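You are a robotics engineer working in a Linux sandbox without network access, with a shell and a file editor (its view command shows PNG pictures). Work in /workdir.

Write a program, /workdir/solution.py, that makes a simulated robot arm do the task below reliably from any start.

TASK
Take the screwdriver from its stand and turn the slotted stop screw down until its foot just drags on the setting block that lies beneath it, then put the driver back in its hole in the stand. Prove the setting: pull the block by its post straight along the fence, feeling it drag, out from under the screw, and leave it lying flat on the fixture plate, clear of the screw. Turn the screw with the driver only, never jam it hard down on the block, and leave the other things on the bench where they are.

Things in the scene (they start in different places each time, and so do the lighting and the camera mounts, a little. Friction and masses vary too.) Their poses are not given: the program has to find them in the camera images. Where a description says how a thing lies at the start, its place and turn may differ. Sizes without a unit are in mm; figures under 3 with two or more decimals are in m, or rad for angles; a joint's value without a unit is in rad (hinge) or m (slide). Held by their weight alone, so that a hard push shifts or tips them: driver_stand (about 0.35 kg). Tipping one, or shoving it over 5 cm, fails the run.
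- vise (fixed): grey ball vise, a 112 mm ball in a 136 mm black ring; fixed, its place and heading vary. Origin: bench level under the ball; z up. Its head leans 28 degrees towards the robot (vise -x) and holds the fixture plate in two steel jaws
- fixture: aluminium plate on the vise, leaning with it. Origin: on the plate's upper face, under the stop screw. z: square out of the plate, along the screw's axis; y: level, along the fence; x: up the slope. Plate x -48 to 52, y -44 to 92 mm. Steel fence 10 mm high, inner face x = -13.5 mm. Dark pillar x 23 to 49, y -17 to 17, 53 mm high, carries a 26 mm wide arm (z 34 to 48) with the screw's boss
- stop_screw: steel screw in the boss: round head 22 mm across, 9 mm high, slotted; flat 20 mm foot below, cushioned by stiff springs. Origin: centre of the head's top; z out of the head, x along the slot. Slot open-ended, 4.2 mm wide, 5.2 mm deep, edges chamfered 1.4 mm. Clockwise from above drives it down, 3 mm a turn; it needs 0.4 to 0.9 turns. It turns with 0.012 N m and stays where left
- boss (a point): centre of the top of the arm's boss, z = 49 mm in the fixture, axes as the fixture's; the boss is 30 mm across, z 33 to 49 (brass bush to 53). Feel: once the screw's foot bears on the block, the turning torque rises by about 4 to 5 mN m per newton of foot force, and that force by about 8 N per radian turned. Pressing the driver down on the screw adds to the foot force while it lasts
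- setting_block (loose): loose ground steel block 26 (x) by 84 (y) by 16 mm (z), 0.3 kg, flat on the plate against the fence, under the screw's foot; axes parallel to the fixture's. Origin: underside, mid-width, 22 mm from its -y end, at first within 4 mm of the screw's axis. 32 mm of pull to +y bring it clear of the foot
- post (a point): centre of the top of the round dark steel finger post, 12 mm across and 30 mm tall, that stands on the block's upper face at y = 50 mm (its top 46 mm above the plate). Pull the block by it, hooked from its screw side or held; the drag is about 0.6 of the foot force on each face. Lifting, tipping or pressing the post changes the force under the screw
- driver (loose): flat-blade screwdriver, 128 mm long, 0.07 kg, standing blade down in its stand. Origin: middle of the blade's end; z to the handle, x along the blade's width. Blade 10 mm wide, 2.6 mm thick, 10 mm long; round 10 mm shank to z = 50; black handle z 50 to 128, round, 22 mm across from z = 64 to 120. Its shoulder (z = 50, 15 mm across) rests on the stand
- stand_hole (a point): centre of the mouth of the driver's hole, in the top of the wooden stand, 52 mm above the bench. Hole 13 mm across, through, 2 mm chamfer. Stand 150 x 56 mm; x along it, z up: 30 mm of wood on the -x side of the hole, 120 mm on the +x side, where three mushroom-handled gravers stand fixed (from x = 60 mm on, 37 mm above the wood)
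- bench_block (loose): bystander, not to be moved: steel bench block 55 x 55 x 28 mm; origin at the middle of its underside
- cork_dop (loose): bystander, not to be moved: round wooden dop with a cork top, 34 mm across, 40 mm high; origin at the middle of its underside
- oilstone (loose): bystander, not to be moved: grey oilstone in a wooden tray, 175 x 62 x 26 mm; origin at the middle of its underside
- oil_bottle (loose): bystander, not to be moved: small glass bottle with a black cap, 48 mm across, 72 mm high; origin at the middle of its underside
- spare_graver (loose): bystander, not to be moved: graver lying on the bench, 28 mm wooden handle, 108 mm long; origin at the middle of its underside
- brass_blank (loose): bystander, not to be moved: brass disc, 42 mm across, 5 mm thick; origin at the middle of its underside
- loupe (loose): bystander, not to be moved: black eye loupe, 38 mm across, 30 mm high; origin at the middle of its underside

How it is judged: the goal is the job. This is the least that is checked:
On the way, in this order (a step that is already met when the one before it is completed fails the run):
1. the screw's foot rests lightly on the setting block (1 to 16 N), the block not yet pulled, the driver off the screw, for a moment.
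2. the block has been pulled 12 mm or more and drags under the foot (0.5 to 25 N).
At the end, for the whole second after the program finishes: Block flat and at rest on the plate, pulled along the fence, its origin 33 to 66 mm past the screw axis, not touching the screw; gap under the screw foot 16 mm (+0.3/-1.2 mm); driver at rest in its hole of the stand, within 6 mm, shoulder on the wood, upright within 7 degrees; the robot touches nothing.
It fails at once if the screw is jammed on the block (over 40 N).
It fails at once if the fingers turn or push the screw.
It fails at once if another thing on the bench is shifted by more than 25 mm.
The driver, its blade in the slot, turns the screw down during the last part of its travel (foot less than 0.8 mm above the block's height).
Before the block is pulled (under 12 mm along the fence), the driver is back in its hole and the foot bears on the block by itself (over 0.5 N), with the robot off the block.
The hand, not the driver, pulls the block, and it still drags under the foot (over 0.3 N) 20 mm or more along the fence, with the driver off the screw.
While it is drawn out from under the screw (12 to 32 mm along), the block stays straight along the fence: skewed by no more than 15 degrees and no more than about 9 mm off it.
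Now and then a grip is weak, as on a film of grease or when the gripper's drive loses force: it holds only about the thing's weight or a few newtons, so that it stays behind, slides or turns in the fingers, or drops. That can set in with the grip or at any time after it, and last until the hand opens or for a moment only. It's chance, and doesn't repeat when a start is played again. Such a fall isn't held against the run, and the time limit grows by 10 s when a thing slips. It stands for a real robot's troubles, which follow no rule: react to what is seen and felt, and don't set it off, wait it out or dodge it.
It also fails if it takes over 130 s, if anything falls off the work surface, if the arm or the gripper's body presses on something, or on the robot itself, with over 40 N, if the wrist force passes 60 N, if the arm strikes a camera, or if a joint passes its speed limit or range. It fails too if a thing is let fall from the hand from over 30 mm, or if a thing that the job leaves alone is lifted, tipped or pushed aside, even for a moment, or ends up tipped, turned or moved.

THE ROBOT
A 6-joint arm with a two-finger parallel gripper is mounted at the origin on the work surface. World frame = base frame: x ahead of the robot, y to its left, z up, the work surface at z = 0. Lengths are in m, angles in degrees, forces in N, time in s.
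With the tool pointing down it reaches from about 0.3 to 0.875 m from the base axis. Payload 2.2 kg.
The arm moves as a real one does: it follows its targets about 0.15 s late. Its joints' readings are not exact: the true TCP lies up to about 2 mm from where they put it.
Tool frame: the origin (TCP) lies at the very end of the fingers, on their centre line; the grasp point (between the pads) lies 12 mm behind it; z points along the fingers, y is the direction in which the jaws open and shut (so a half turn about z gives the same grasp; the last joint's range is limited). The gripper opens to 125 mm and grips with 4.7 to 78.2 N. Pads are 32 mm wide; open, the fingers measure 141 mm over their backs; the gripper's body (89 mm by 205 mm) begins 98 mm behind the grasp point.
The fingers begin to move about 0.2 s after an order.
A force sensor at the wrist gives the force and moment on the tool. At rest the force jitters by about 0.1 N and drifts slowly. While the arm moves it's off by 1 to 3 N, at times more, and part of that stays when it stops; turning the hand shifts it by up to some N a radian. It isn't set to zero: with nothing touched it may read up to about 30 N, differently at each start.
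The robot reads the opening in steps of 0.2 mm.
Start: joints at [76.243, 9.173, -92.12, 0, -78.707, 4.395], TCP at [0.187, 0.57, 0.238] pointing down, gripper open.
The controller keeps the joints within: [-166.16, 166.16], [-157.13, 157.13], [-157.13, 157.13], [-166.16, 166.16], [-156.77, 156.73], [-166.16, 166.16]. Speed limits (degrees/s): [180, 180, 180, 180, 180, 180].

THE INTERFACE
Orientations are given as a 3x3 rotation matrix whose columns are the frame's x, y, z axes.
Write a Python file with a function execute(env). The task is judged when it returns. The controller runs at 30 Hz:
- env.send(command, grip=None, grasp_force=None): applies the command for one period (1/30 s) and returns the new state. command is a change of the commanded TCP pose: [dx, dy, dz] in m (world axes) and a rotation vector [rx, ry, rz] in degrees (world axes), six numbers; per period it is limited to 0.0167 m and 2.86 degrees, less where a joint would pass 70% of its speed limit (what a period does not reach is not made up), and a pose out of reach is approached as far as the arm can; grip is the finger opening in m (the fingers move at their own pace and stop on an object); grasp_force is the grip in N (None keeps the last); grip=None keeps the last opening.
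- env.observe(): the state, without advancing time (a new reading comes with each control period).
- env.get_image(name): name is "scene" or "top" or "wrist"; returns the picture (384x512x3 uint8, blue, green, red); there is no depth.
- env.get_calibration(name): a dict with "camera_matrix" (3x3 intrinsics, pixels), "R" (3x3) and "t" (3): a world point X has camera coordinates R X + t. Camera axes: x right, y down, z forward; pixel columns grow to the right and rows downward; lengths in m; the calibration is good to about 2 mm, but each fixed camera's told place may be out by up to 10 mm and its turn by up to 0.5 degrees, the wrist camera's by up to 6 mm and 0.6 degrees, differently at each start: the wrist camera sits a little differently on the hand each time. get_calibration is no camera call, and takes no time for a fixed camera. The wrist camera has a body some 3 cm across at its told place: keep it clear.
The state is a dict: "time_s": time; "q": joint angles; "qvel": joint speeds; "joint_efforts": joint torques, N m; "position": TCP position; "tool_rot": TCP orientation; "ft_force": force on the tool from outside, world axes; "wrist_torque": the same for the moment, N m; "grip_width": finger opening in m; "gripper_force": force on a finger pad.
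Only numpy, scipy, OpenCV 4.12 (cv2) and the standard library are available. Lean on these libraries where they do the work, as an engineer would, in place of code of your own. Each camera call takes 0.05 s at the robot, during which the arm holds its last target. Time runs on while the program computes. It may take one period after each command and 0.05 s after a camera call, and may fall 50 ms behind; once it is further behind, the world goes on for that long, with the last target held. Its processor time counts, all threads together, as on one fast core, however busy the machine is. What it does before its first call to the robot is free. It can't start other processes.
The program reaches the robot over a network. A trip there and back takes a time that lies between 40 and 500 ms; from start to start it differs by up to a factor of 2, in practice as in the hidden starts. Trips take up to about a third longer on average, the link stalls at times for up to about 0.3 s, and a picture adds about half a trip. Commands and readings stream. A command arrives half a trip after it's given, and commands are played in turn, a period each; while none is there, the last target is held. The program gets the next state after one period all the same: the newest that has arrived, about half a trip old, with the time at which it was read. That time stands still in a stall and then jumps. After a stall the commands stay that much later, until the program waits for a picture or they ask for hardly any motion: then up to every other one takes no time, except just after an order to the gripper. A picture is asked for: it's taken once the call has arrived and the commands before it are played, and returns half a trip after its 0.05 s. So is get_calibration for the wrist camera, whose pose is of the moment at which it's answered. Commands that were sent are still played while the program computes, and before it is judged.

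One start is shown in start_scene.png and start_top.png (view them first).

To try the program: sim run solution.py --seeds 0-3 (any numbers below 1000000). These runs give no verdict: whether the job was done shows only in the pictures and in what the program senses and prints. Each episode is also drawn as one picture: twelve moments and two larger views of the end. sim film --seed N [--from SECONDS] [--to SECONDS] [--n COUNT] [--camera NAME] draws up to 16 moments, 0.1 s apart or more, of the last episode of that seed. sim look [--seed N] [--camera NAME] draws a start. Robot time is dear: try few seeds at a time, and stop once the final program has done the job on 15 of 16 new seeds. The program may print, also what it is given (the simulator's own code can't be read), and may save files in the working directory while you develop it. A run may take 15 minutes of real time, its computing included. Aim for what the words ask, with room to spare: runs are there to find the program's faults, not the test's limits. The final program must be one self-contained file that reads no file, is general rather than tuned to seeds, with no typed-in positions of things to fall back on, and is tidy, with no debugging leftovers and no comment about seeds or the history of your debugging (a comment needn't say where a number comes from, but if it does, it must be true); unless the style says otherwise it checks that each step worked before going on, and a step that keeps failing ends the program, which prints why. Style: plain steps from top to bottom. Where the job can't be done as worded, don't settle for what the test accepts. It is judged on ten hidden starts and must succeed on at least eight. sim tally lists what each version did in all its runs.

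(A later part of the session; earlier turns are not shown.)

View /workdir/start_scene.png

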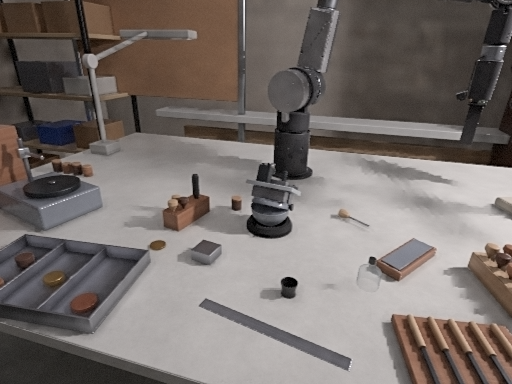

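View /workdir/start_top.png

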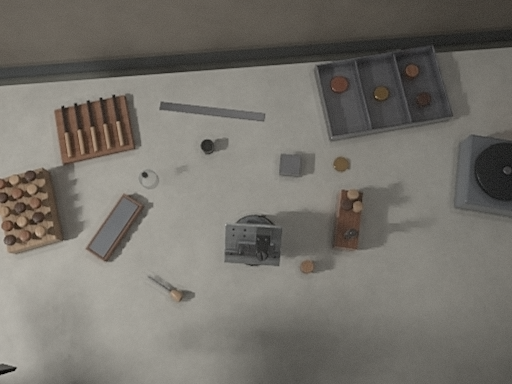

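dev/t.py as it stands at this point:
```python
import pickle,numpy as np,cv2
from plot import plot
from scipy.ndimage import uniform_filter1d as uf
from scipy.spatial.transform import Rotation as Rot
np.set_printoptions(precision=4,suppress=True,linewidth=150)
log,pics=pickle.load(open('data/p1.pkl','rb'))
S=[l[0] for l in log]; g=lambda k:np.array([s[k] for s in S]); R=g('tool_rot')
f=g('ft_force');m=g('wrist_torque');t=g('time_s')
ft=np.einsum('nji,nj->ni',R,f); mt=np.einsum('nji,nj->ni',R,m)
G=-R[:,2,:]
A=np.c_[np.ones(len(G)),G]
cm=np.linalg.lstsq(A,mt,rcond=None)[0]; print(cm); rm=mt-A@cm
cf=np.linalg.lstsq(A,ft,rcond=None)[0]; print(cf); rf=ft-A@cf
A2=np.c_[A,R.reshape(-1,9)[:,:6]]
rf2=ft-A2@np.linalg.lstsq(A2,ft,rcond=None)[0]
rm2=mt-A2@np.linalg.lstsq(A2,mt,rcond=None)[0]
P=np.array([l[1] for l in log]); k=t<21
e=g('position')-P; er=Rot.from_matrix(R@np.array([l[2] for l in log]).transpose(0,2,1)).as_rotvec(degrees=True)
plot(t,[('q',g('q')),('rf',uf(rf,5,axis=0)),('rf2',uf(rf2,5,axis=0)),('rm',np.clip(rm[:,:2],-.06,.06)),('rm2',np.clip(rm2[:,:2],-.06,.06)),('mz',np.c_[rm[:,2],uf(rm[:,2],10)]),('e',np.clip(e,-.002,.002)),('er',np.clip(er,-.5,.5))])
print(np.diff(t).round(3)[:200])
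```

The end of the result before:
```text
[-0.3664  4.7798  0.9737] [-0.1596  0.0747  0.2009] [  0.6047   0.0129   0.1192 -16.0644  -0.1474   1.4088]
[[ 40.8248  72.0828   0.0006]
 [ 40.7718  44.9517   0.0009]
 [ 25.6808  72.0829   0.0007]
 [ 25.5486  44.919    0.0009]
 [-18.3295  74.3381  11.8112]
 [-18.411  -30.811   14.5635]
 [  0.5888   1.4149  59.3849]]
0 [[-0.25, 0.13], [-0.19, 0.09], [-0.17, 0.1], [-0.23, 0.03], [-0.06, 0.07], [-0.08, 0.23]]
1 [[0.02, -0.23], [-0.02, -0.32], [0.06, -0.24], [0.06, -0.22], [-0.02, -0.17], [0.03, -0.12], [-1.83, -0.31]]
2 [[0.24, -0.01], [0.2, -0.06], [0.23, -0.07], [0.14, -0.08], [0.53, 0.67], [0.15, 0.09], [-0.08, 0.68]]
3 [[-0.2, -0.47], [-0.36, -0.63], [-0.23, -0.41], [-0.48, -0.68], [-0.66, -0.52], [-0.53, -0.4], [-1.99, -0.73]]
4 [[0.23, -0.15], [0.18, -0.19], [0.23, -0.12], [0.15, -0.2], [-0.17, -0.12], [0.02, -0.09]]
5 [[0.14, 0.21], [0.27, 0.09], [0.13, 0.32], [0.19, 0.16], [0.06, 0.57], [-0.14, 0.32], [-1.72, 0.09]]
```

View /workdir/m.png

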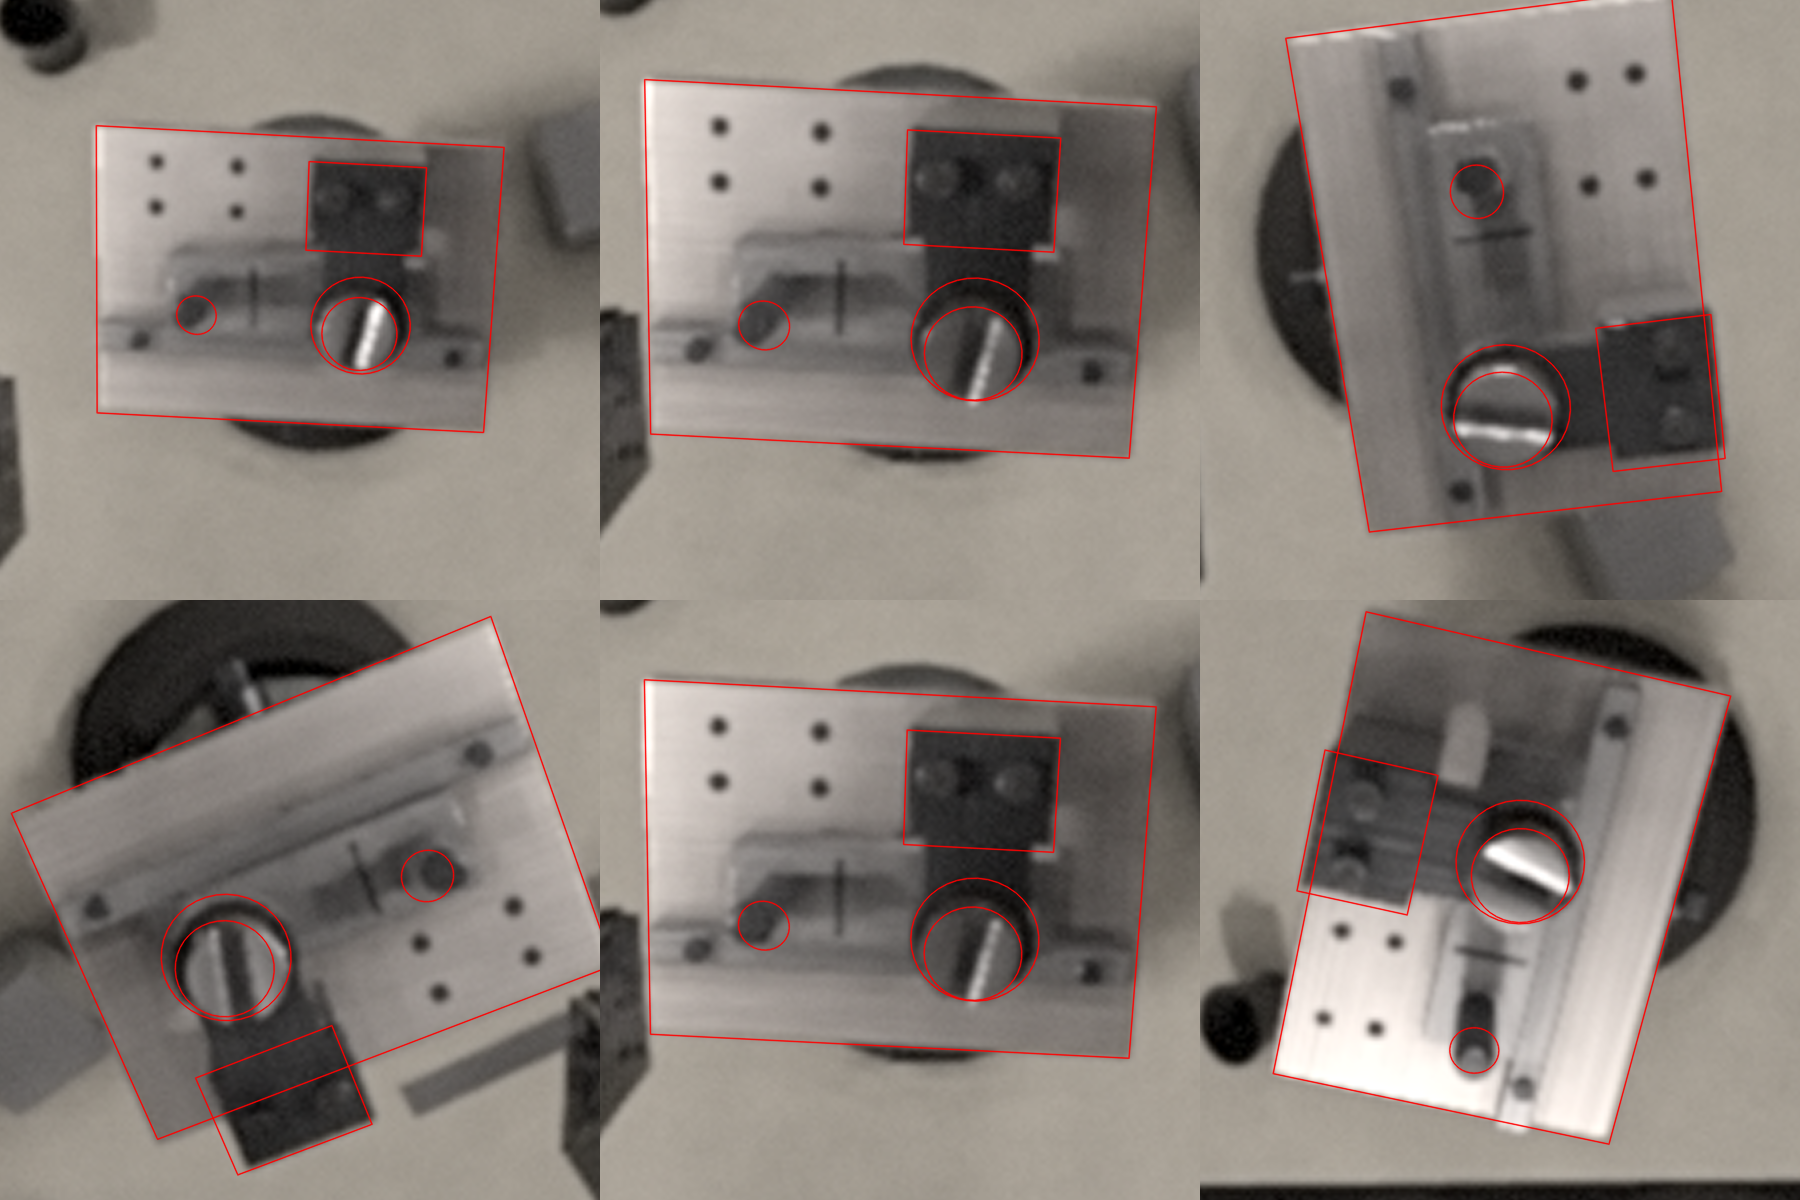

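```bash
cd /workdir; for s in $(seq 17 40); do sim look --seed $s --camera top; done | tail -1; cat > dev/base.py <<'E'
import cv2
import numpy as np
from scipy.ndimage import map_coordinates
from scipy.optimize import least_squares
from scipy.spatial.transform import Rotation

cv2.setNumThreads(1)
MM = 1e-3
RATE = 30
LEAN = 28.0
PLATE_HEIGHT = 119 * MM
VISE_AXIS = np.array([32, 24]) * MM
DOTS = np.array([[41, 72, 0], [41, 45, 0], [26, 72, 0], [26, 45, 0],
                 [-18.4, 74.3, 12.5], [-18.4, -30.7, 12.5]]) * MM
HEAD_TOP = 65 * MM
STAND_TOP = 52 * MM
DOWN = np.diag([1.0, -1.0, -1.0])
UP = np.array([0.0, 0.0, 1.0])


class Failure(Exception):
    pass


def turn(axis, degrees):
    return Rotation.from_euler(axis, degrees, degrees=True).as_matrix()


def fixture_axes(heading):
    return turn("z", heading) @ turn("y", -LEAN)


def circle(radius, z, centre=(0, 0), n=24):
    a = np.linspace(0, 2 * np.pi, n, endpoint=False)
    return np.c_[centre[0] + radius * np.cos(a), centre[1] + radius * np.sin(a), np.full(n, z)]


def box(xs, ys, zs):
    return np.array([[x, y, z] for x in xs for y in ys for z in zs], float)


class View:
    """A picture and its camera: a point X has camera coordinates R X + t."""

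    def __init__(self, image, K, R, t):
        self.image, self.K, self.R, self.t = image, np.array(K), np.array(R), np.array(t)
        self.centre = -self.R.T @ self.t

    def project(self, points):
        u = (np.asarray(points) @ self.R.T + self.t) @ self.K.T
        return u[..., :2] / u[..., 2:]

    def on_plane(self, pixels, point, normal=UP):
        pixels = np.asarray(pixels, float)
        rays = np.concatenate([pixels, np.ones_like(pixels[..., :1])], -1) @ np.linalg.inv(self.K).T @ self.R
        return self.centre + rays * ((point - self.centre) @ normal / (rays @ normal))[..., None]

    def grey(self):
        return np.log(cv2.cvtColor(self.image, cv2.COLOR_BGR2GRAY).astype(np.float32) + 10)

    def redness(self):
        b, g, r = cv2.split(self.image.astype(np.float32))
        red = (r - b) / (r + g + b + 20)
        return red - np.median(red[::4, ::4])


def sample(channel, pixels):
    return map_coordinates(channel, [pixels[..., 1], pixels[..., 0]], order=1, mode="nearest")


def paint(canvas, pixels, value):
    cv2.fillConvexPoly(canvas, cv2.convexHull(np.round(pixels * 16).astype(np.int32)), value, shift=4)


def in_reach(view, height):
    h, w = view.image.shape[:2]
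    points = view.on_plane(np.dstack(np.meshgrid(np.arange(w), np.arange(h))), UP * height)
    radius = np.hypot(points[..., 0], points[..., 1])
    return (radius > 0.3) & (radius < 0.8) & (points[..., 0] > 0)


def find_vise(view):
    """Rough fixture origin and heading: match a sketch of its dark parts in the top picture."""
    grey = cv2.GaussianBlur(view.grey(), (0, 0), 0.8)
    allowed = in_reach(view, PLATE_HEIGHT) & (cv2.blur(np.abs(view.redness()), (41, 41)) < 0.04)
    half = 40
    grey = cv2.copyMakeBorder(grey, half, half, half, half, cv2.BORDER_REPLICATE)
    origin = view.on_plane(view.K[:2, 2], UP * PLATE_HEIGHT)
    for _ in range(2):
        best = (-1, None, None)
        for heading in range(-42, 43, 6):
            axes = fixture_axes(heading)
            shift = half - view.project(origin)
            base = origin * [1, 1, 0] + turn("z", heading)[:, :2] @ VISE_AXIS
            sketch = np.zeros((2 * half + 1,) * 2, np.float32)
            paint(sketch, view.project(base + circle(68 * MM, 15 * MM)) + shift, -1.0)
            for part, shade in ((box((-48, 52), (-44, 92), (0,)), -0.2), (box((23, 49), (-17, 17), (25, 53)), -1.0),
                                (box((0, 23), (-13, 13), (48,)), -1.0), (circle(15, 49), -1.0), (circle(11, 65), -0.4)):
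                paint(sketch, view.project(origin + part * MM @ axes.T) + shift, shade)
            sketch = cv2.GaussianBlur(sketch, (0, 0), 1.0) - cv2.GaussianBlur(sketch, (0, 0), 5.0)
            score = cv2.matchTemplate(grey - cv2.GaussianBlur(grey, (0, 0), 5.0), sketch, cv2.TM_CCOEFF_NORMED)
            _, top, _, pixel = cv2.minMaxLoc(score, allowed.astype(np.uint8))
            if top > best[0]:
                best = (top, pixel, heading)
        origin = view.on_plane(best[1], UP * PLATE_HEIGHT)
    return origin, best[2], best[0]


def find_stand(view):
    """Rough place of the driver's hole and heading of the stand: a lone wooden oblong."""
    cell = 3 * MM
    xs, ys = np.arange(0.2, 0.9, cell), np.arange(-0.7, 0.7, cell)
    grid = np.dstack([*np.meshgrid(xs, ys), np.full((len(ys), len(xs)), STAND_TOP)])
    wood = np.clip(view.redness() / 0.1, 0, 1)
    plan = sample(wood, view.project(grid))
    offsets = np.dstack(np.meshgrid(*[np.arange(-35, 36) * cell] * 2))
    best = (-1, None, None)
    for heading in range(-90, 90, 5):
        along, across = np.abs(offsets @ turn("z", heading)[:2, :2]).transpose(2, 0, 1)
        inside = (along < 75 * MM) & (across < 28 * MM)
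        around = (along < 95 * MM) & (across < 48 * MM) & ~inside
        kernel = (inside / inside.sum() - around / around.sum()).astype(np.float32)
        _, top, _, (i, j) = cv2.minMaxLoc(cv2.filter2D(plan, -1, kernel))
        if top > best[0]:
            best = (top, grid[j, i], heading)
    score, middle, heading = best
    ends = [(middle - 45 * MM * turn("z", h)[:, 0], h) for h in (heading, heading - np.copysign(180, heading))]
    hole, heading = min(ends, key=lambda end: sample(wood, view.project(end[0] + circle(7 * MM, 60 * MM))).mean())
    return hole, heading, score
E
cat > dev/t.py <<'E'
from base import *
import pickle,time
c=pickle.load(open('data/p0_1_3779.pkl','rb'))['top'][1]
out=[]
for i in range(5,45):
    im=cv2.imread('pics/look_%d.png'%i); v=View(im.copy(),c['camera_matrix'],c['R'],c['t'])
    t0=time.process_time(); o,h,s=find_vise(v); t1=time.process_time(); ho,hh,ss=find_stand(v); t2=time.process_time()
    print(i,o.round(3),h,round(s,2),ho.round(3),hh,round(ss,2),round(t1-t0,2),round(t2-t1,2))
    P=v.project(o+box((-48,52),(-44,92),(0,))[[0,1,3,2]]*MM@fixture_axes(h).T); cv2.polylines(im,[P.round().astype(np.int32)],True,(0,0,255))
    P=v.project(ho+box((-30,120),(-28,28),(0,))[[0,1,3,2]]*MM@turn('z',hh).T); cv2.polylines(im,[P.round().astype(np.int32)],True,(0,255,0)); cv2.circle(im,v.project(ho).round().astype(int),2,(0,255,255))
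    out.append(im[130:290,150:430])
cv2.imwrite('m.png',np.vstack([np.hstack(out[i*5:i*5+5]) for i in range(8)]))
E
python3 dev/t.py
```

View /workdir/m.png

```text
picture: /workdir/pics/look_45.png
5 [0.609 0.01  0.119] -12 0.58 [ 0.464 -0.26   0.052] -30 0.7 0.21 0.19
6 [ 0.398 -0.59   0.119] -6 0.34 [ 0.449 -0.283  0.052] 0 0.75 0.2 0.17
7 [ 0.405 -0.123  0.119] -6 0.48 [ 0.524 -0.27   0.052] -5 0.7 0.2 0.19
8 [ 0.561 -0.011  0.119] 0 0.44 [ 0.482 -0.282  0.052] -5 0.69 0.19 0.18
9 [0.248 0.607 0.119] 0 0.45 [ 0.479 -0.24   0.052] -5 0.72 0.19 0.18
10 [0.599 0.062 0.119] -6 0.51 [ 0.494 -0.246  0.052] -5 0.74 0.2 0.19
11 [ 0.601 -0.002  0.119] -6 0.61 [ 0.534 -0.348  0.052] 10 0.64 0.19 0.18
12 [0.617 0.064 0.119] -12 0.54 [ 0.453 -0.297  0.052] -25 0.73 0.21 0.19
13 [0.574 0.062 0.119] 6 0.53 [ 0.442 -0.232  0.052] -15 0.73 0.21 0.19
14 [0.167 0.577 0.119] 0 0.45 [ 0.471 -0.257  0.052] -10 0.74 0.2 0.18
15 [0.617 0.064 0.119] -12 0.65 [ 0.518 -0.193  0.052] 0 0.73 0.21 0.2
16 [0.231 0.603 0.119] 0 0.51 [ 0.437 -0.235  0.052] 0 0.7 0.2 0.18
17 [0.599 0.062 0.119] -6 0.46 [ 0.503 -0.209  0.052] 5 0.74 0.18 0.17
18 [0.607 0.084 0.119] -6 0.52 [ 0.525 -0.237  0.052] 10 0.72 0.2 0.19
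19 [ 0.364 -0.051  0.119] -30 0.47 [ 0.436 -0.272  0.052] -35 0.76 0.22 0.18
20 [ 0.401 -0.085  0.119] -36 0.31 [ 0.463 -0.226  0.052] 15 0.71 0.2 0.2
21 [ 0.338 -0.098  0.119] -42 0.39 [ 0.428 -0.242  0.052] 5 0.72 0.21 0.18
22 [ 0.598 -0.056  0.119] -6 0.64 [ 0.533 -0.358  0.052] 0 0.67 0.2 0.2
23 [ 0.403 -0.092  0.119] -30 0.32 [ 0.467 -0.337  0.052] 0 0.68 0.22 0.19
24 [0.499 0.135 0.119] -12 0.57 [ 0.45  -0.227  0.052] -10 0.75 0.21 0.18
25 [0.513 0.111 0.119] 6 0.48 [ 0.472 -0.277  0.052] -15 0.59 0.2 0.18
26 [0.553 0.138 0.119] -6 0.49 [ 0.53  -0.299  0.052] 5 0.68 0.2 0.18
27 [0.551 0.018 0.119] 6 0.4 [ 0.418 -0.235  0.052] -15 0.74 0.19 0.18
28 [0.579 0.04  0.119] -12 0.59 [ 0.537 -0.311  0.052] -10 0.7 0.2 0.2
29 [0.202 0.591 0.119] 0 0.47 [ 0.512 -0.232  0.052] 0 0.69 0.21 0.18
30 [0.202 0.571 0.119] 0 0.48 [ 0.494 -0.268  0.052] 20 0.69 0.19 0.19
31 [0.589 0.013 0.119] 6 0.56 [ 0.527 -0.291  0.052] -5 0.7 0.2 0.18
32 [0.652 0.052 0.119] -6 0.67 [ 0.521 -0.298  0.052] -20 0.71 0.2 0.18
33 [0.567 0.064 0.119] -12 0.58 [ 0.513 -0.248  0.052] 25 0.68 0.21 0.2
34 [0.571 0.033 0.119] -6 0.55 [ 0.484 -0.28   0.052] 15 0.68 0.22 0.19
35 [0.183 0.601 0.119] 0 0.42 [ 0.41  -0.273  0.052] -5 0.69 0.2 0.19
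36 [ 0.379 -0.132  0.119] 0 0.47 [ 0.552 -0.305  0.052] 25 0.69 0.21 0.19
37 [0.594 0.04  0.119] -6 0.56 [ 0.515 -0.251  0.052] 5 0.72 0.21 0.19
38 [0.545 0.084 0.119] -12 0.6 [ 0.464 -0.308  0.052] -30 0.66 0.21 0.18
39 [0.515 0.065 0.119] 6 0.5 [ 0.473 -0.274  0.052] 0 0.69 0.21 0.18
40 [ 0.534 -0.53   0.119] -42 0.33 [ 0.539 -0.262  0.052] -20 0.7 0.22 0.19
41 [0.339 0.246 0.119] -6 0.46 [ 0.494 -0.237  0.052] -5 0.71 0.22 0.21
42 [0.303 0.237 0.119] -30 0.45 [ 0.398 -0.311  0.052] 5 0.68 0.25 0.22
43 [ 0.336 -0.095  0.119] -36 0.43 [ 0.452 -0.247  0.052] -20 0.69 0.25 0.22
44 [0.564 0.045 0.119] -6 0.49 [ 0.543 -0.261  0.052] 10 0.7 0.23 0.18
```

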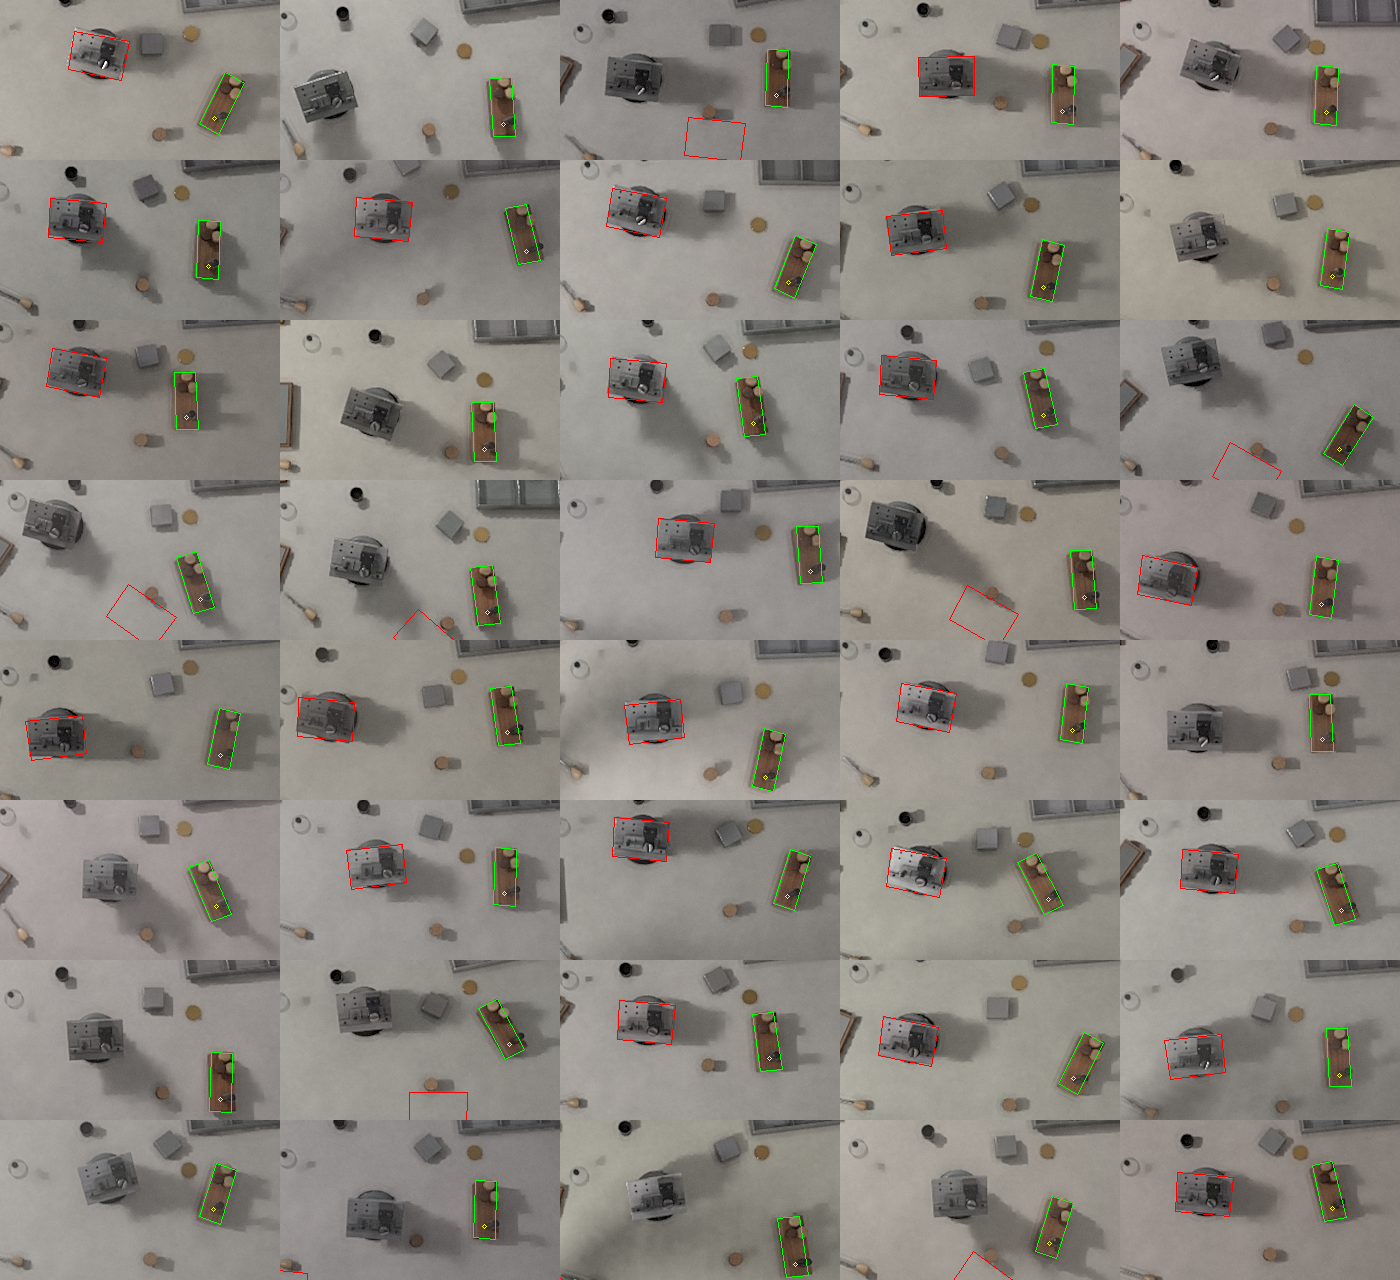

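```bash
cd /workdir; python3 - <<'E'
s=open('dev/base.py').read()
a=s.index('def in_reach'); b=s.index('def find_stand')
s=s[:a]+'''def plan_grid(cell, height):
    """A level grid of points over the part of the bench that the arm reaches."""
    xs, ys = np.arange(0.2, 0.95, cell), np.arange(-0.75, 0.75, cell)
    return np.dstack([*np.meshgrid(xs, ys), np.full((len(ys), len(xs)), height)])


def find_vise(view):
    """Rough middle of the fixture plate: a lone grey patch that is full of edges."""
    cell = 3 * MM
    grid = plan_grid(cell, PLATE_HEIGHT)
    grey = cv2.GaussianBlur(view.grey(), (0, 0), 1.0)
    edges = np.clip(np.hypot(*np.gradient(grey)) / 0.05, 0, 1)
    coloured = cv2.dilate(np.clip(view.redness() / 0.06 - 0.5, 0, 1), np.ones((5, 5)))
    pixels = view.project(grid)
    radius = np.hypot(*np.meshgrid(*[np.arange(-36, 37) * cell] * 2))
    inside, around = radius < 65 * MM, (radius > 85 * MM) & (radius < 108 * MM)
    kernel = (inside / inside.sum() - around / around.sum()).astype(np.float32)
    score = cv2.filter2D(sample(edges * (1 - coloured), pixels), -1, kernel)
    score[np.hypot(grid[..., 0], grid[..., 1]) > 0.8] = 0
    _, top, _, (i, j) = cv2.minMaxLoc(score)
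    score[max(j-40,0):j+40,max(i-40,0):i+40]=0
    return grid[j, i], top, score.max()


'''+s[b:]
s=s.replace('''    xs, ys = np.arange(0.2, 0.9, cell), np.arange(-0.7, 0.7, cell)
    grid = np.dstack([*np.meshgrid(xs, ys), np.full((len(ys), len(xs)), STAND_TOP)])
''','''    grid = plan_grid(cell, STAND_TOP)
''')
open('dev/base.py','w').write(s)
t=open('dev/t.py').read().replace("print(i,o.round(3),h,round(s,2),","print(i,o.round(3),round(h,2),round(s,2),").replace("box((-48,52),(-44,92),(0,))[[0,1,3,2]]*MM@fixture_axes(h).T","box((-50,50),(-68,68),(0,))[[0,1,3,2]]*MM@fixture_axes(0).T")
open('dev/t.py','w').write(t)
E
python3 dev/t.py
```

View /workdir/m.png

```text
5 [0.623 0.039 0.119] 0.59 0.3 [ 0.464 -0.262  0.052] -30 0.7 0.03 0.2
6 [0.521 0.153 0.119] 0.65 0.34 [ 0.449 -0.282  0.052] 0 0.74 0.03 0.2
7 [0.563 0.09  0.119] 0.62 0.24 [ 0.524 -0.269  0.052] -5 0.7 0.02 0.2
8 [0.572 0.021 0.119] 0.59 0.27 [ 0.482 -0.284  0.052] -5 0.69 0.02 0.2
9 [0.596 0.054 0.119] 0.6 0.34 [ 0.479 -0.239  0.052] -5 0.71 0.02 0.22
10 [0.605 0.081 0.119] 0.57 0.37 [ 0.494 -0.245  0.052] -5 0.74 0.02 0.23
11 [0.611 0.018 0.119] 0.63 0.25 [ 0.534 -0.35   0.052] 10 0.64 0.02 0.21
12 [0.629 0.087 0.119] 0.62 0.35 [ 0.453 -0.299  0.052] -25 0.73 0.02 0.21
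13 [0.578 0.096 0.119] 0.61 0.26 [ 0.442 -0.231  0.052] -15 0.74 0.02 0.2
14 [0.566 0.081 0.119] 0.59 0.35 [ 0.471 -0.259  0.052] -10 0.74 0.02 0.2
15 [0.623 0.078 0.119] 0.59 0.3 [ 0.518 -0.192  0.052] 0 0.73 0.02 0.22
16 [0.524 0.045 0.119] 0.63 0.34 [ 0.437 -0.234  0.052] 0 0.7 0.02 0.21
17 [0.605 0.081 0.119] 0.61 0.33 [ 0.503 -0.211  0.052] 5 0.74 0.02 0.21
18 [0.617 0.099 0.119] 0.49 0.29 [ 0.525 -0.236  0.052] 10 0.73 0.02 0.19
19 [0.644 0.093 0.119] 0.57 0.29 [ 0.436 -0.271  0.052] -35 0.76 0.02 0.18
20 [0.647 0.138 0.119] 0.52 0.31 [ 0.463 -0.225  0.052] 15 0.7 0.02 0.2
21 [0.554 0.078 0.119] 0.6 0.33 [ 0.428 -0.241  0.052] 5 0.72 0.02 0.2
22 [ 0.605 -0.033  0.119] 0.61 0.31 [ 0.533 -0.357  0.052] 0 0.67 0.02 0.2
23 [0.644 0.138 0.119] 0.62 0.31 [ 0.467 -0.339  0.052] 0 0.68 0.02 0.19
24 [0.515 0.141 0.119] 0.6 0.32 [ 0.45  -0.226  0.052] -10 0.75 0.02 0.21
25 [0.521 0.141 0.119] 0.64 0.28 [ 0.472 -0.276  0.052] -15 0.59 0.02 0.22
26 [0.566 0.15  0.119] 0.51 0.3 [ 0.53  -0.298  0.052] 5 0.68 0.02 0.22
27 [0.56  0.039 0.119] 0.64 0.32 [ 0.418 -0.234  0.052] -15 0.74 0.02 0.22
28 [0.596 0.057 0.119] 0.64 0.25 [ 0.537 -0.313  0.052] -10 0.71 0.02 0.21
29 [0.536 0.087 0.119] 0.59 0.28 [ 0.512 -0.234  0.052] 0 0.69 0.02 0.22
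30 [0.557 0.003 0.119] 0.58 0.29 [ 0.494 -0.27   0.052] 20 0.69 0.02 0.2
31 [0.596 0.039 0.119] 0.6 0.33 [ 0.53  -0.293  0.052] -5 0.7 0.02 0.22
32 [0.659 0.078 0.119] 0.58 0.31 [ 0.521 -0.3    0.052] -20 0.71 0.02 0.21
33 [0.581 0.081 0.119] 0.62 0.3 [ 0.512 -0.243  0.052] 20 0.68 0.02 0.2
34 [0.581 0.051 0.119] 0.6 0.3 [ 0.484 -0.282  0.052] 15 0.68 0.02 0.2
35 [0.557 0.039 0.119] 0.6 0.33 [ 0.41  -0.272  0.052] -5 0.69 0.02 0.2
36 [0.614 0.057 0.119] 0.53 0.35 [ 0.552 -0.304  0.052] 25 0.69 0.02 0.18
37 [0.608 0.06  0.119] 0.6 0.26 [ 0.515 -0.253  0.052] 5 0.71 0.02 0.19
38 [0.56  0.102 0.119] 0.62 0.29 [ 0.461 -0.307  0.052] -30 0.66 0.02 0.22
39 [0.527 0.084 0.119] 0.6 0.29 [ 0.473 -0.273  0.052] 0 0.69 0.02 0.21
40 [0.602 0.    0.119] 0.58 0.4 [ 0.539 -0.261  0.052] -20 0.7 0.02 0.2
41 [0.518 0.051 0.119] 0.57 0.35 [ 0.494 -0.239  0.052] -5 0.71 0.02 0.2
42 [0.572 0.033 0.119] 0.62 0.4 [ 0.398 -0.31   0.052] 5 0.68 0.02 0.19
43 [ 0.569 -0.015  0.119] 0.57 0.3 [ 0.452 -0.246  0.052] -20 0.69 0.02 0.2
44 [0.575 0.072 0.119] 0.57 0.25 [ 0.543 -0.26   0.052] 10 0.7 0.02 0.19
```

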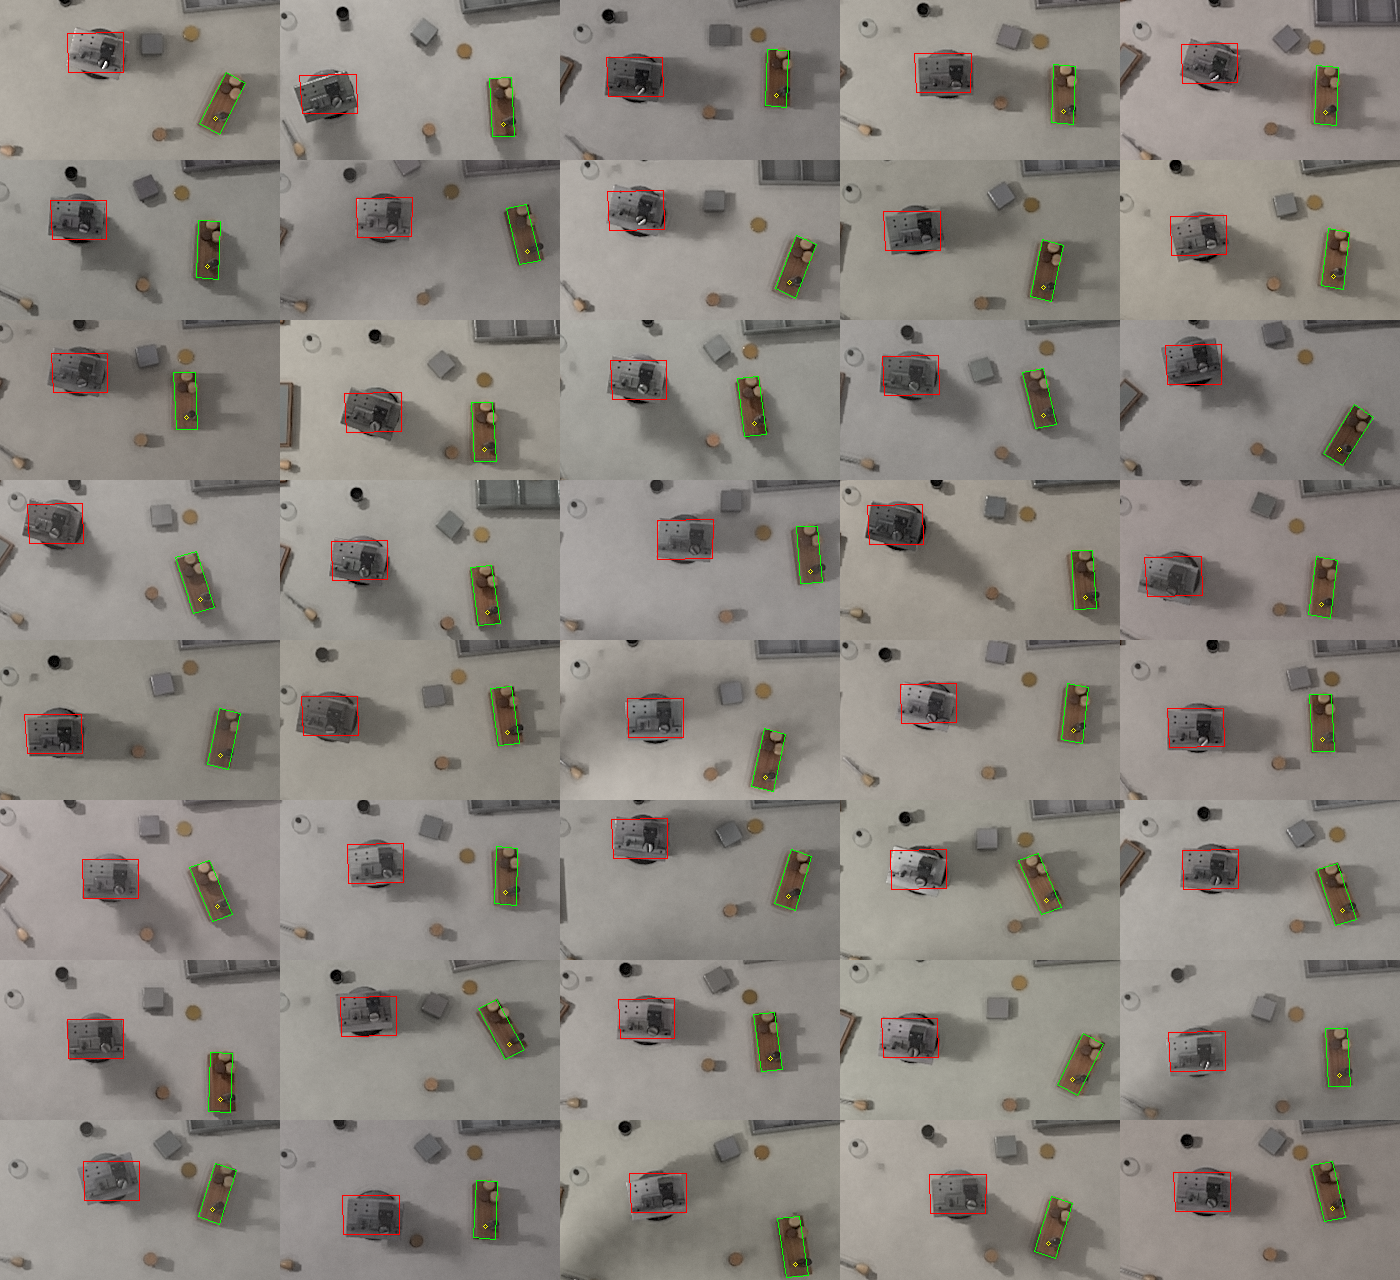

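```bash
cd /workdir; python3 - <<'E'
import numpy as np
from scipy.spatial.transform import Rotation as R
q=np.radians([76.243, 9.173, -92.12, 0, -78.707, 4.395]); r=R.identity(); p=0
for a,s,x,o in zip('zyyzyz',(1,1,-1,1,-1,1),q,[(0,0,.3396),(0,0,.4041),(0,.0159,0),(0,0,.5444),(0,-.0618,0),(0,0,.3934)]): r=r*R.from_euler(a,s*x); p=p+r.apply(o)
print(p,r.as_matrix())
s=open('dev/base.py').read()
s=s.replace("    score[max(j-40,0):j+40,max(i-40,0):i+40]=0\n    return grid[j, i], top, score.max()","    return grid[j, i], top")
open('dev/base.py','w').write(s)
E
cat > dev/mid.py <<'E'


def tool_axes(pose):
    return Rotation.from_rotvec([pose[3], pose[4], 0], degrees=True).as_matrix() @ turn("z", pose[5]) @ DOWN


class Arm:
    def __init__(self, env):
        self.env = env
        self.state = env.observe()
        self.pose = np.r_[0.187, 0.570, 0.238, 0, 0, 76.243 - 4.395]
        self.log = []
        told = env.get_calibration("wrist")
        self.K = np.array(told["camera_matrix"])
        R, p = self.state["tool_rot"], self.state["position"]
        self.told_mount = (told["R"] @ R, told["R"] @ p + told["t"])
        self.mount_error = np.zeros(6)

    def step(self, pose, **grip):
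        change = Rotation.from_matrix(tool_axes(pose) @ tool_axes(self.pose).T).as_rotvec(degrees=True)
        self.state = self.env.send(np.r_[pose[:3] - self.pose[:3], change], **grip)
        self.pose = np.array(pose, float)
        R = self.state["tool_rot"]
        self.log.append(np.r_[self.state["ft_force"] @ R, self.state["wrist_torque"] @ R, -R[2]])

    def wait(self, seconds, **grip):
        for _ in range(round(seconds * RATE)):
            self.step(self.pose, **grip)

    def move(self, goal, speed=0.35, spin=80):
        start, way = self.pose, goal - self.pose
        cruise = max(np.linalg.norm(way[:3]) / speed, np.linalg.norm(way[3:]) / spin) * RATE
        ramp = int(np.clip(np.sqrt(cruise * 9), 2, 9))
        profile = np.convolve(np.ones(int(cruise) + 1), np.ones(ramp))
        for share in np.cumsum(profile) / profile.sum():
            self.step(start + share * way)

    def shoot(self):
        self.wait(0.3)
        image = self.env.get_image("wrist")
        self.state = self.env.observe()
        return image, self.state["tool_rot"], self.state["position"]

    def view(self, shot, error=None):
        image, R, p = shot
        error = self.mount_error if error is None else error
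        tweak = Rotation.from_rotvec(error[3:]).as_matrix()
        Rc = tweak @ self.told_mount[0] @ R.T
        return View(image, self.K, Rc, tweak @ (self.told_mount[1] + error[:3]) - Rc @ p)


class Fixture:
    def __init__(self, origin, heading):
        self.origin, self.heading, self.axes = np.array(origin), heading, fixture_axes(heading)

    def world(self, points):
        return self.origin + np.asarray(points) @ self.axes.T

    def pose(self, point, yaw):
        return np.r_[self.world(point), -LEAN * self.axes[:2, 1], yaw]


def dot_strength(view, size):
    """How much each pixel looks like the middle of a dark dot of about this radius in pixels."""
    smooth = cv2.GaussianBlur(view.grey(), (0, 0), size)
    xx, yy, xy = (cv2.Sobel(smooth, cv2.CV_32F, *order, scale=0.25) for order in ((2, 0), (0, 2), (1, 1)))
    return size ** 2 * ((xx + yy) / 2 - np.hypot((xx - yy) / 2, xy))


def match_dots(view, middle):
    strength = np.sqrt(np.clip(cv2.GaussianBlur(np.maximum(dot_strength(view, 1.3), 0), (0, 0), 1.0), 0, 0.04))
    shifts = np.dstack([*np.meshgrid(*[np.arange(-45, 46) * MM] * 2), np.zeros((91, 91))]).reshape(-1, 3)
    best = (-1, None)
    for heading in np.arange(-42, 42.1, 1.5):
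        guess = Fixture(middle - fixture_axes(heading) @ [2 * MM, 24 * MM, 0], heading)
        score = sample(strength, view.project(shifts[:, None] + guess.world(DOTS))).mean(1)
        if score.max() > best[0]:
            best = (score.max(), Fixture(guess.origin + shifts[score.argmax()], heading))
    return best[1]


def locate_dots(view, fixture, reach):
    """Indices and sub-pixel places of the dots seen within reach pixels of where they are expected."""
    grey = view.grey()
    strength = dot_strength(view, 1.4)
    expected = view.project(fixture.world(DOTS))
    shifts = np.dstack(np.meshgrid(*[np.arange(-reach, reach + 0.1, 0.5)] * 2)).reshape(-1, 2)
    score = np.sqrt(np.clip(sample(strength, shifts[:, None] + expected), 0, 0.1)).sum(1)
    blob = cv2.GaussianBlur(grey, (0, 0), 3.0) - cv2.GaussianBlur(grey, (0, 0), 1.3)
    found, places = [], []
    for index, pixel in enumerate(expected + shifts[score.argmax()]):
        patch = cv2.resize(cv2.getRectSubPix(blob, (7, 7), tuple(np.round(pixel))), None, fx=15, fy=15, interpolation=cv2.INTER_LANCZOS4)
        place = np.round(pixel) + (np.array(cv2.minMaxLoc(patch)[3]) - 52) / 15
        if np.linalg.norm(place - pixel) < 2 and sample(strength, place[None])[0] > 0.015:
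            found.append(index)
            places.append(place)
    return found, np.array(places)


def fit_fixture(arm, fixture, sightings):
    """Adjust the fixture's pose and the camera's mount to all sightings of the dots."""
    def misfit(x):
        trial = Fixture(x[:3], x[3])
        terms = [(x[2:3] - PLATE_HEIGHT) / (1.5 * MM), x[4:7] / (3.5 * MM), x[7:10] / 0.006, x[10:] / 0.3]
        for (shot, found, places), jitter in zip(sightings, x[10:].reshape(-1, 2)):
            error = arm.view(shot, x[4:10]).project(trial.world(DOTS[found])) + jitter - places
            terms.append((error / DOT_NOISE[found, None]).ravel())
        return np.concatenate(terms)

    start = np.r_[fixture.origin, fixture.heading, arm.mount_error, np.zeros(2 * len(sightings))]
    fit = least_squares(misfit, start, x_scale="jac", loss="soft_l1", f_scale=2, max_nfev=15)
    arm.mount_error = fit.x[4:10]
    print('fit', fit.x[:3].round(4), fit.x[3].round(2), (fit.x[4:7]*1000).round(2), np.degrees(fit.x[7:10]).round(2), fit.x[10:].round(2), round(fit.cost,1), sightings[-1][1])
    return Fixture(fit.x[:3], fit.x[3])


DOT_NOISE = np.array([0.1, 0.1, 0.1, 0.1, 0.25, 0.25])


def find_handle(view, hole):
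    cell, height = 0.5 * MM, 122 * MM
    offsets = np.dstack([*np.meshgrid(*[np.arange(-90, 91) * cell] * 2), np.zeros((181, 181))])
    grid = offsets + [hole[0], hole[1], height]
    plan = sample(np.clip(view.redness() / 0.15, 0, 1), view.project(grid))
    radius = np.linalg.norm(offsets[60:121, 60:121], axis=2)
    inside, around = radius < 11 * MM, (radius >= 11 * MM) & (radius < 14 * MM)
    score = cv2.filter2D(plan, -1, (around / around.sum() - inside / inside.sum()).astype(np.float32))
    _, top, _, (i, j) = cv2.minMaxLoc(score)
    return grid[j, i], top
E
cat > dev/exp1.py <<'E'


def execute(env):
    arm = Arm(env)
    c = env.get_calibration("top")
    top = View(env.get_image("top"), c["camera_matrix"], c["R"], c["t"])
    middle, _ = find_vise(top)
    hole, stand_heading, _ = find_stand(top)
    fixture = Fixture(middle, 0)
    arm.move(arm.pose + [0.04, -0.04, 0.08, 0, 0, -8])
    arm.move(fixture.pose([0, -0.02, 0.19], 0))
    shot = arm.shoot()
    fixture = match_dots(arm.view(shot), middle)
    sightings = [(shot, *locate_dots(arm.view(shot), fixture, 3))]
    fixture = fit_fixture(arm, fixture, sightings)
    zero = arm.pose[5] + arm.state["q"][5]
    for q6 in (120, 0, -120):
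        arm.move(fixture.pose([0, 0, 0.10], zero - q6))
        shot = arm.shoot()
        if q6 == 120: first = len(arm.log)
        zero = arm.pose[5] + arm.state["q"][5]
        sightings.append((shot, *locate_dots(arm.view(shot), fixture, 14)))
        fixture = fit_fixture(arm, fixture, sightings)
    L = np.array(arm.log[first:]); coef = np.linalg.lstsq(np.c_[np.ones(len(L)), L[:, 6:8]], L[:, :6], rcond=None)[0]
    cam = -arm.told_mount[0].T @ (arm.told_mount[1] + arm.mount_error[:3])
    def over(p, z):
        pose = np.r_[p[:2], z, 0, 0, stand_heading]; pose[:2] -= (tool_axes(pose) @ cam)[:2]; return pose
    arm.move(arm.pose + [0, 0, 0.04, 0, 0, 5])
    arm.move(over(hole, 0.22))
    for z in (0.19, None):
        hole, sc = find_handle(arm.view(arm.shoot()), hole); print('handle', hole, sc)
        if z: arm.move(over(hole, z))
    grasp = np.r_[hole[:2], 0.074, 0, 0, stand_heading]
    arm.wait(.1, grip=0.05)
    arm.move(grasp + [0, 0, .07, 0, 0, 0]); arm.shoot()
    arm.move(grasp, .15); arm.shoot()
    arm.wait(1.0, grip=0, grasp_force=70); arm.shoot()
    arm.move(grasp + [0, 0, .062, 0, 0, 0], .1); arm.shoot()
    side = np.r_[turn('z', stand_heading)[:, 1], 0, 0, 0]
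    arm.move(arm.pose + .016 * side); arm.shoot()
    arm.move(arm.pose + .06 * side + [0, 0, .1, 0, 0, 0]); arm.shoot()
    tip = 0.072
    arm.move(fixture.pose([0, 0, HEAD_TOP + tip + .04], zero - 20))
    arm.move(fixture.pose([0, 0, HEAD_TOP + tip + .006], zero - 20), .1)
    shot = arm.shoot(); env.get_image('scene')
    fit_fixture(arm, fixture, sightings + [(shot, *locate_dots(arm.view(shot), fixture, 3))])
    arm.wait(.5)
    def w(n):
        L = np.array(arm.log[-n:]); return (L[:, :6] - np.c_[np.ones(len(L)), L[:, 6:8]] @ coef).mean(0)
    tare = w(12); z = HEAD_TOP + tip + .006; yaw = arm.pose[5]
    while -(w(3) - tare)[2] < 2.5 and z > HEAD_TOP + tip - .012:
        z -= .003 / RATE; arm.step(fixture.pose([0, 0, z], yaw))
    print('touch', z - tip, arm.state['time_s']); arm.shoot(); arm.wait(.5); print(w(10) - tare)
    z0 = z
    for i in range(160):
        f = -(w(3) - tare)[2]
        z -= np.clip((3 - f) * .0005, -.003, .003) / RATE; yaw += 1
        arm.step(fixture.pose([0, 0, z], yaw))
        if z < z0 - .002: break
    print('search', i, z - tip, arm.state['time_s'])
    for i in range(40):
        f = -(w(3) - tare)[2]
        z -= np.clip((3 - f) * .001, -.003, .003) / RATE
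        arm.step(fixture.pose([0, 0, z], yaw))
    print('down', z - tip); z += .001; arm.move(fixture.pose([0, 0, z], yaw)); arm.shoot()
    while zero - yaw < 155 and abs((w(8) - tare)[5]) < .05 and np.abs((w(3) - tare)[:3]).max() < 15:
        yaw -= 1; z -= .003 / 360; arm.step(fixture.pose([0, 0, z], yaw))
    print('turned', yaw, arm.state['time_s']); arm.wait(1.5); arm.shoot()
    arm.move(fixture.pose([0, 0, z], yaw + 6)); arm.wait(1)
    arm.move(fixture.pose([0, 0, z + .012], yaw + 6), .03); arm.shoot(); arm.wait(.5)
    arm.move(fixture.pose([0, 0, z + .012], zero - 20)); arm.shoot(); arm.wait(.5)
    REC['extra'] = dict(coef=coef, tare=tare, origin=fixture.origin, heading=fixture.heading, mount=arm.mount_error, told=arm.told_mount, K=arm.K)
E
cat > dev/wrap.py <<'E'


REC = dict(steps=[], pics=[], extra=None, notes=[])
_execute = execute
class _Env:
    def __init__(s, e): s.e = e
    def __getattr__(s, k): return getattr(s.e, k)
    def send(s, c, **k):
        st = s.e.send(c, **k); REC['steps'].append((st, np.array(c), k)); return st
    def get_image(s, n):
        im = s.e.get_image(n); REC['pics'].append((n, im, s.e.observe())); return im
    def get_calibration(s, n):
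        c = s.e.get_calibration(n); REC['cal_' + n] = c; return c
def execute(env):
    import pickle
    np.set_printoptions(precision=4, suppress=True, linewidth=170)
    REC['env'] = env
    key = int(abs(env.observe()['ft_force'][0]) * 1000)
    try:
        _execute(_Env(env))
    finally:
        del REC['env']
        print('log', key)
        pickle.dump(REC, open('/workdir/data/r_%d.pkl' % key, 'wb'))
E
cat dev/base.py dev/mid.py > dev/lib.py; cat > dev/t.py <<'E'
from lib import *
import pickle,time
log,pics=pickle.load(open('data/p1.pkl','rb'))
class E:
    def observe(s): return pics[-1]['s']
    def get_calibration(s,n): return pics[-1]['cal']
arm=Arm(E()); sh=[(p['im'],p['s']['tool_rot'],p['s']['position']) for p in pics]
t=time.time(); f=match_dots(arm.view(sh[0]),np.array([.623,.039,.119])); print(f.origin,f.heading,time.time()-t)
S=[]
for i in (0,5,1,3,2):
    t=time.time();S.append((sh[i],*locate_dots(arm.view(sh[i]),f,14))); f=fit_fixture(arm,f,S); print(time.time()-t)
for i in (7,8,9,10): print(find_handle(arm.view(sh[i]),[.464,-.262]))
E
python3 dev/t.py
```

```text
[0.1868569  0.57020159 0.23852431] [[-3.11538962e-01 -9.50233379e-01  8.73416258e-17]
 [-9.50233379e-01  3.11538962e-01  6.85375230e-17]
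 [-9.23369615e-17 -6.16428194e-17 -1.00000000e+00]]
[0.59749046 0.01448987 0.11806106] -16.5 0.3505425453186035
fit [0.5985 0.0128 0.1189] -16.06 [-0.    0.11  0.41] [-0.05 -0.18  0.05] [-0.    0.01] 5.1 [0, 1, 2, 3, 4, 5]
0.03120875358581543
fit [0.6059 0.013  0.1185] -15.93 [ 1.92  3.75 -2.41] [-0.53 -0.17  0.12] [-0.09 -0.03 -0.04 -1.06] 19.5 [0, 1, 2, 3, 4, 5]
0.024523019790649414
fit [0.6043 0.0125 0.1192] -15.84 [ 1.42  3.9  -1.15] [-0.34 -0.29  0.21] [ 0.25 -0.14 -0.01  0.05 -0.18  0.13] 22.6 [0, 1, 2, 3, 4, 5]
0.033527374267578125
fit [0.6046 0.0126 0.1194] -15.73 [ 1.78  4.65 -1.14] [-0.26 -0.29  0.32] [ 0.1   0.    0.05 -0.29 -0.32  0.2   0.16  0.14] 26.0 [0, 1, 2, 3, 4, 5]
0.04165816307067871
fit [0.6045 0.0126 0.1194] -15.68 [ 1.59  4.54 -1.  ] [-0.27 -0.28  0.37] [ 0.21 -0.06  0.05 -0.26 -0.18  0.14  0.32  0.34 -0.4  -0.04] 34.0 [0, 1, 2, 3, 4, 5]
0.04302668571472168
(array([ 0.46  , -0.2675,  0.122 ]), 0.33021941781044006)
(array([ 0.4595, -0.307 ,  0.122 ]), 0.34622371196746826)
(array([ 0.4595, -0.2655,  0.122 ]), 0.6274939775466919)
(array([ 0.4595, -0.2655,  0.122 ]), 0.6338200569152832)
```

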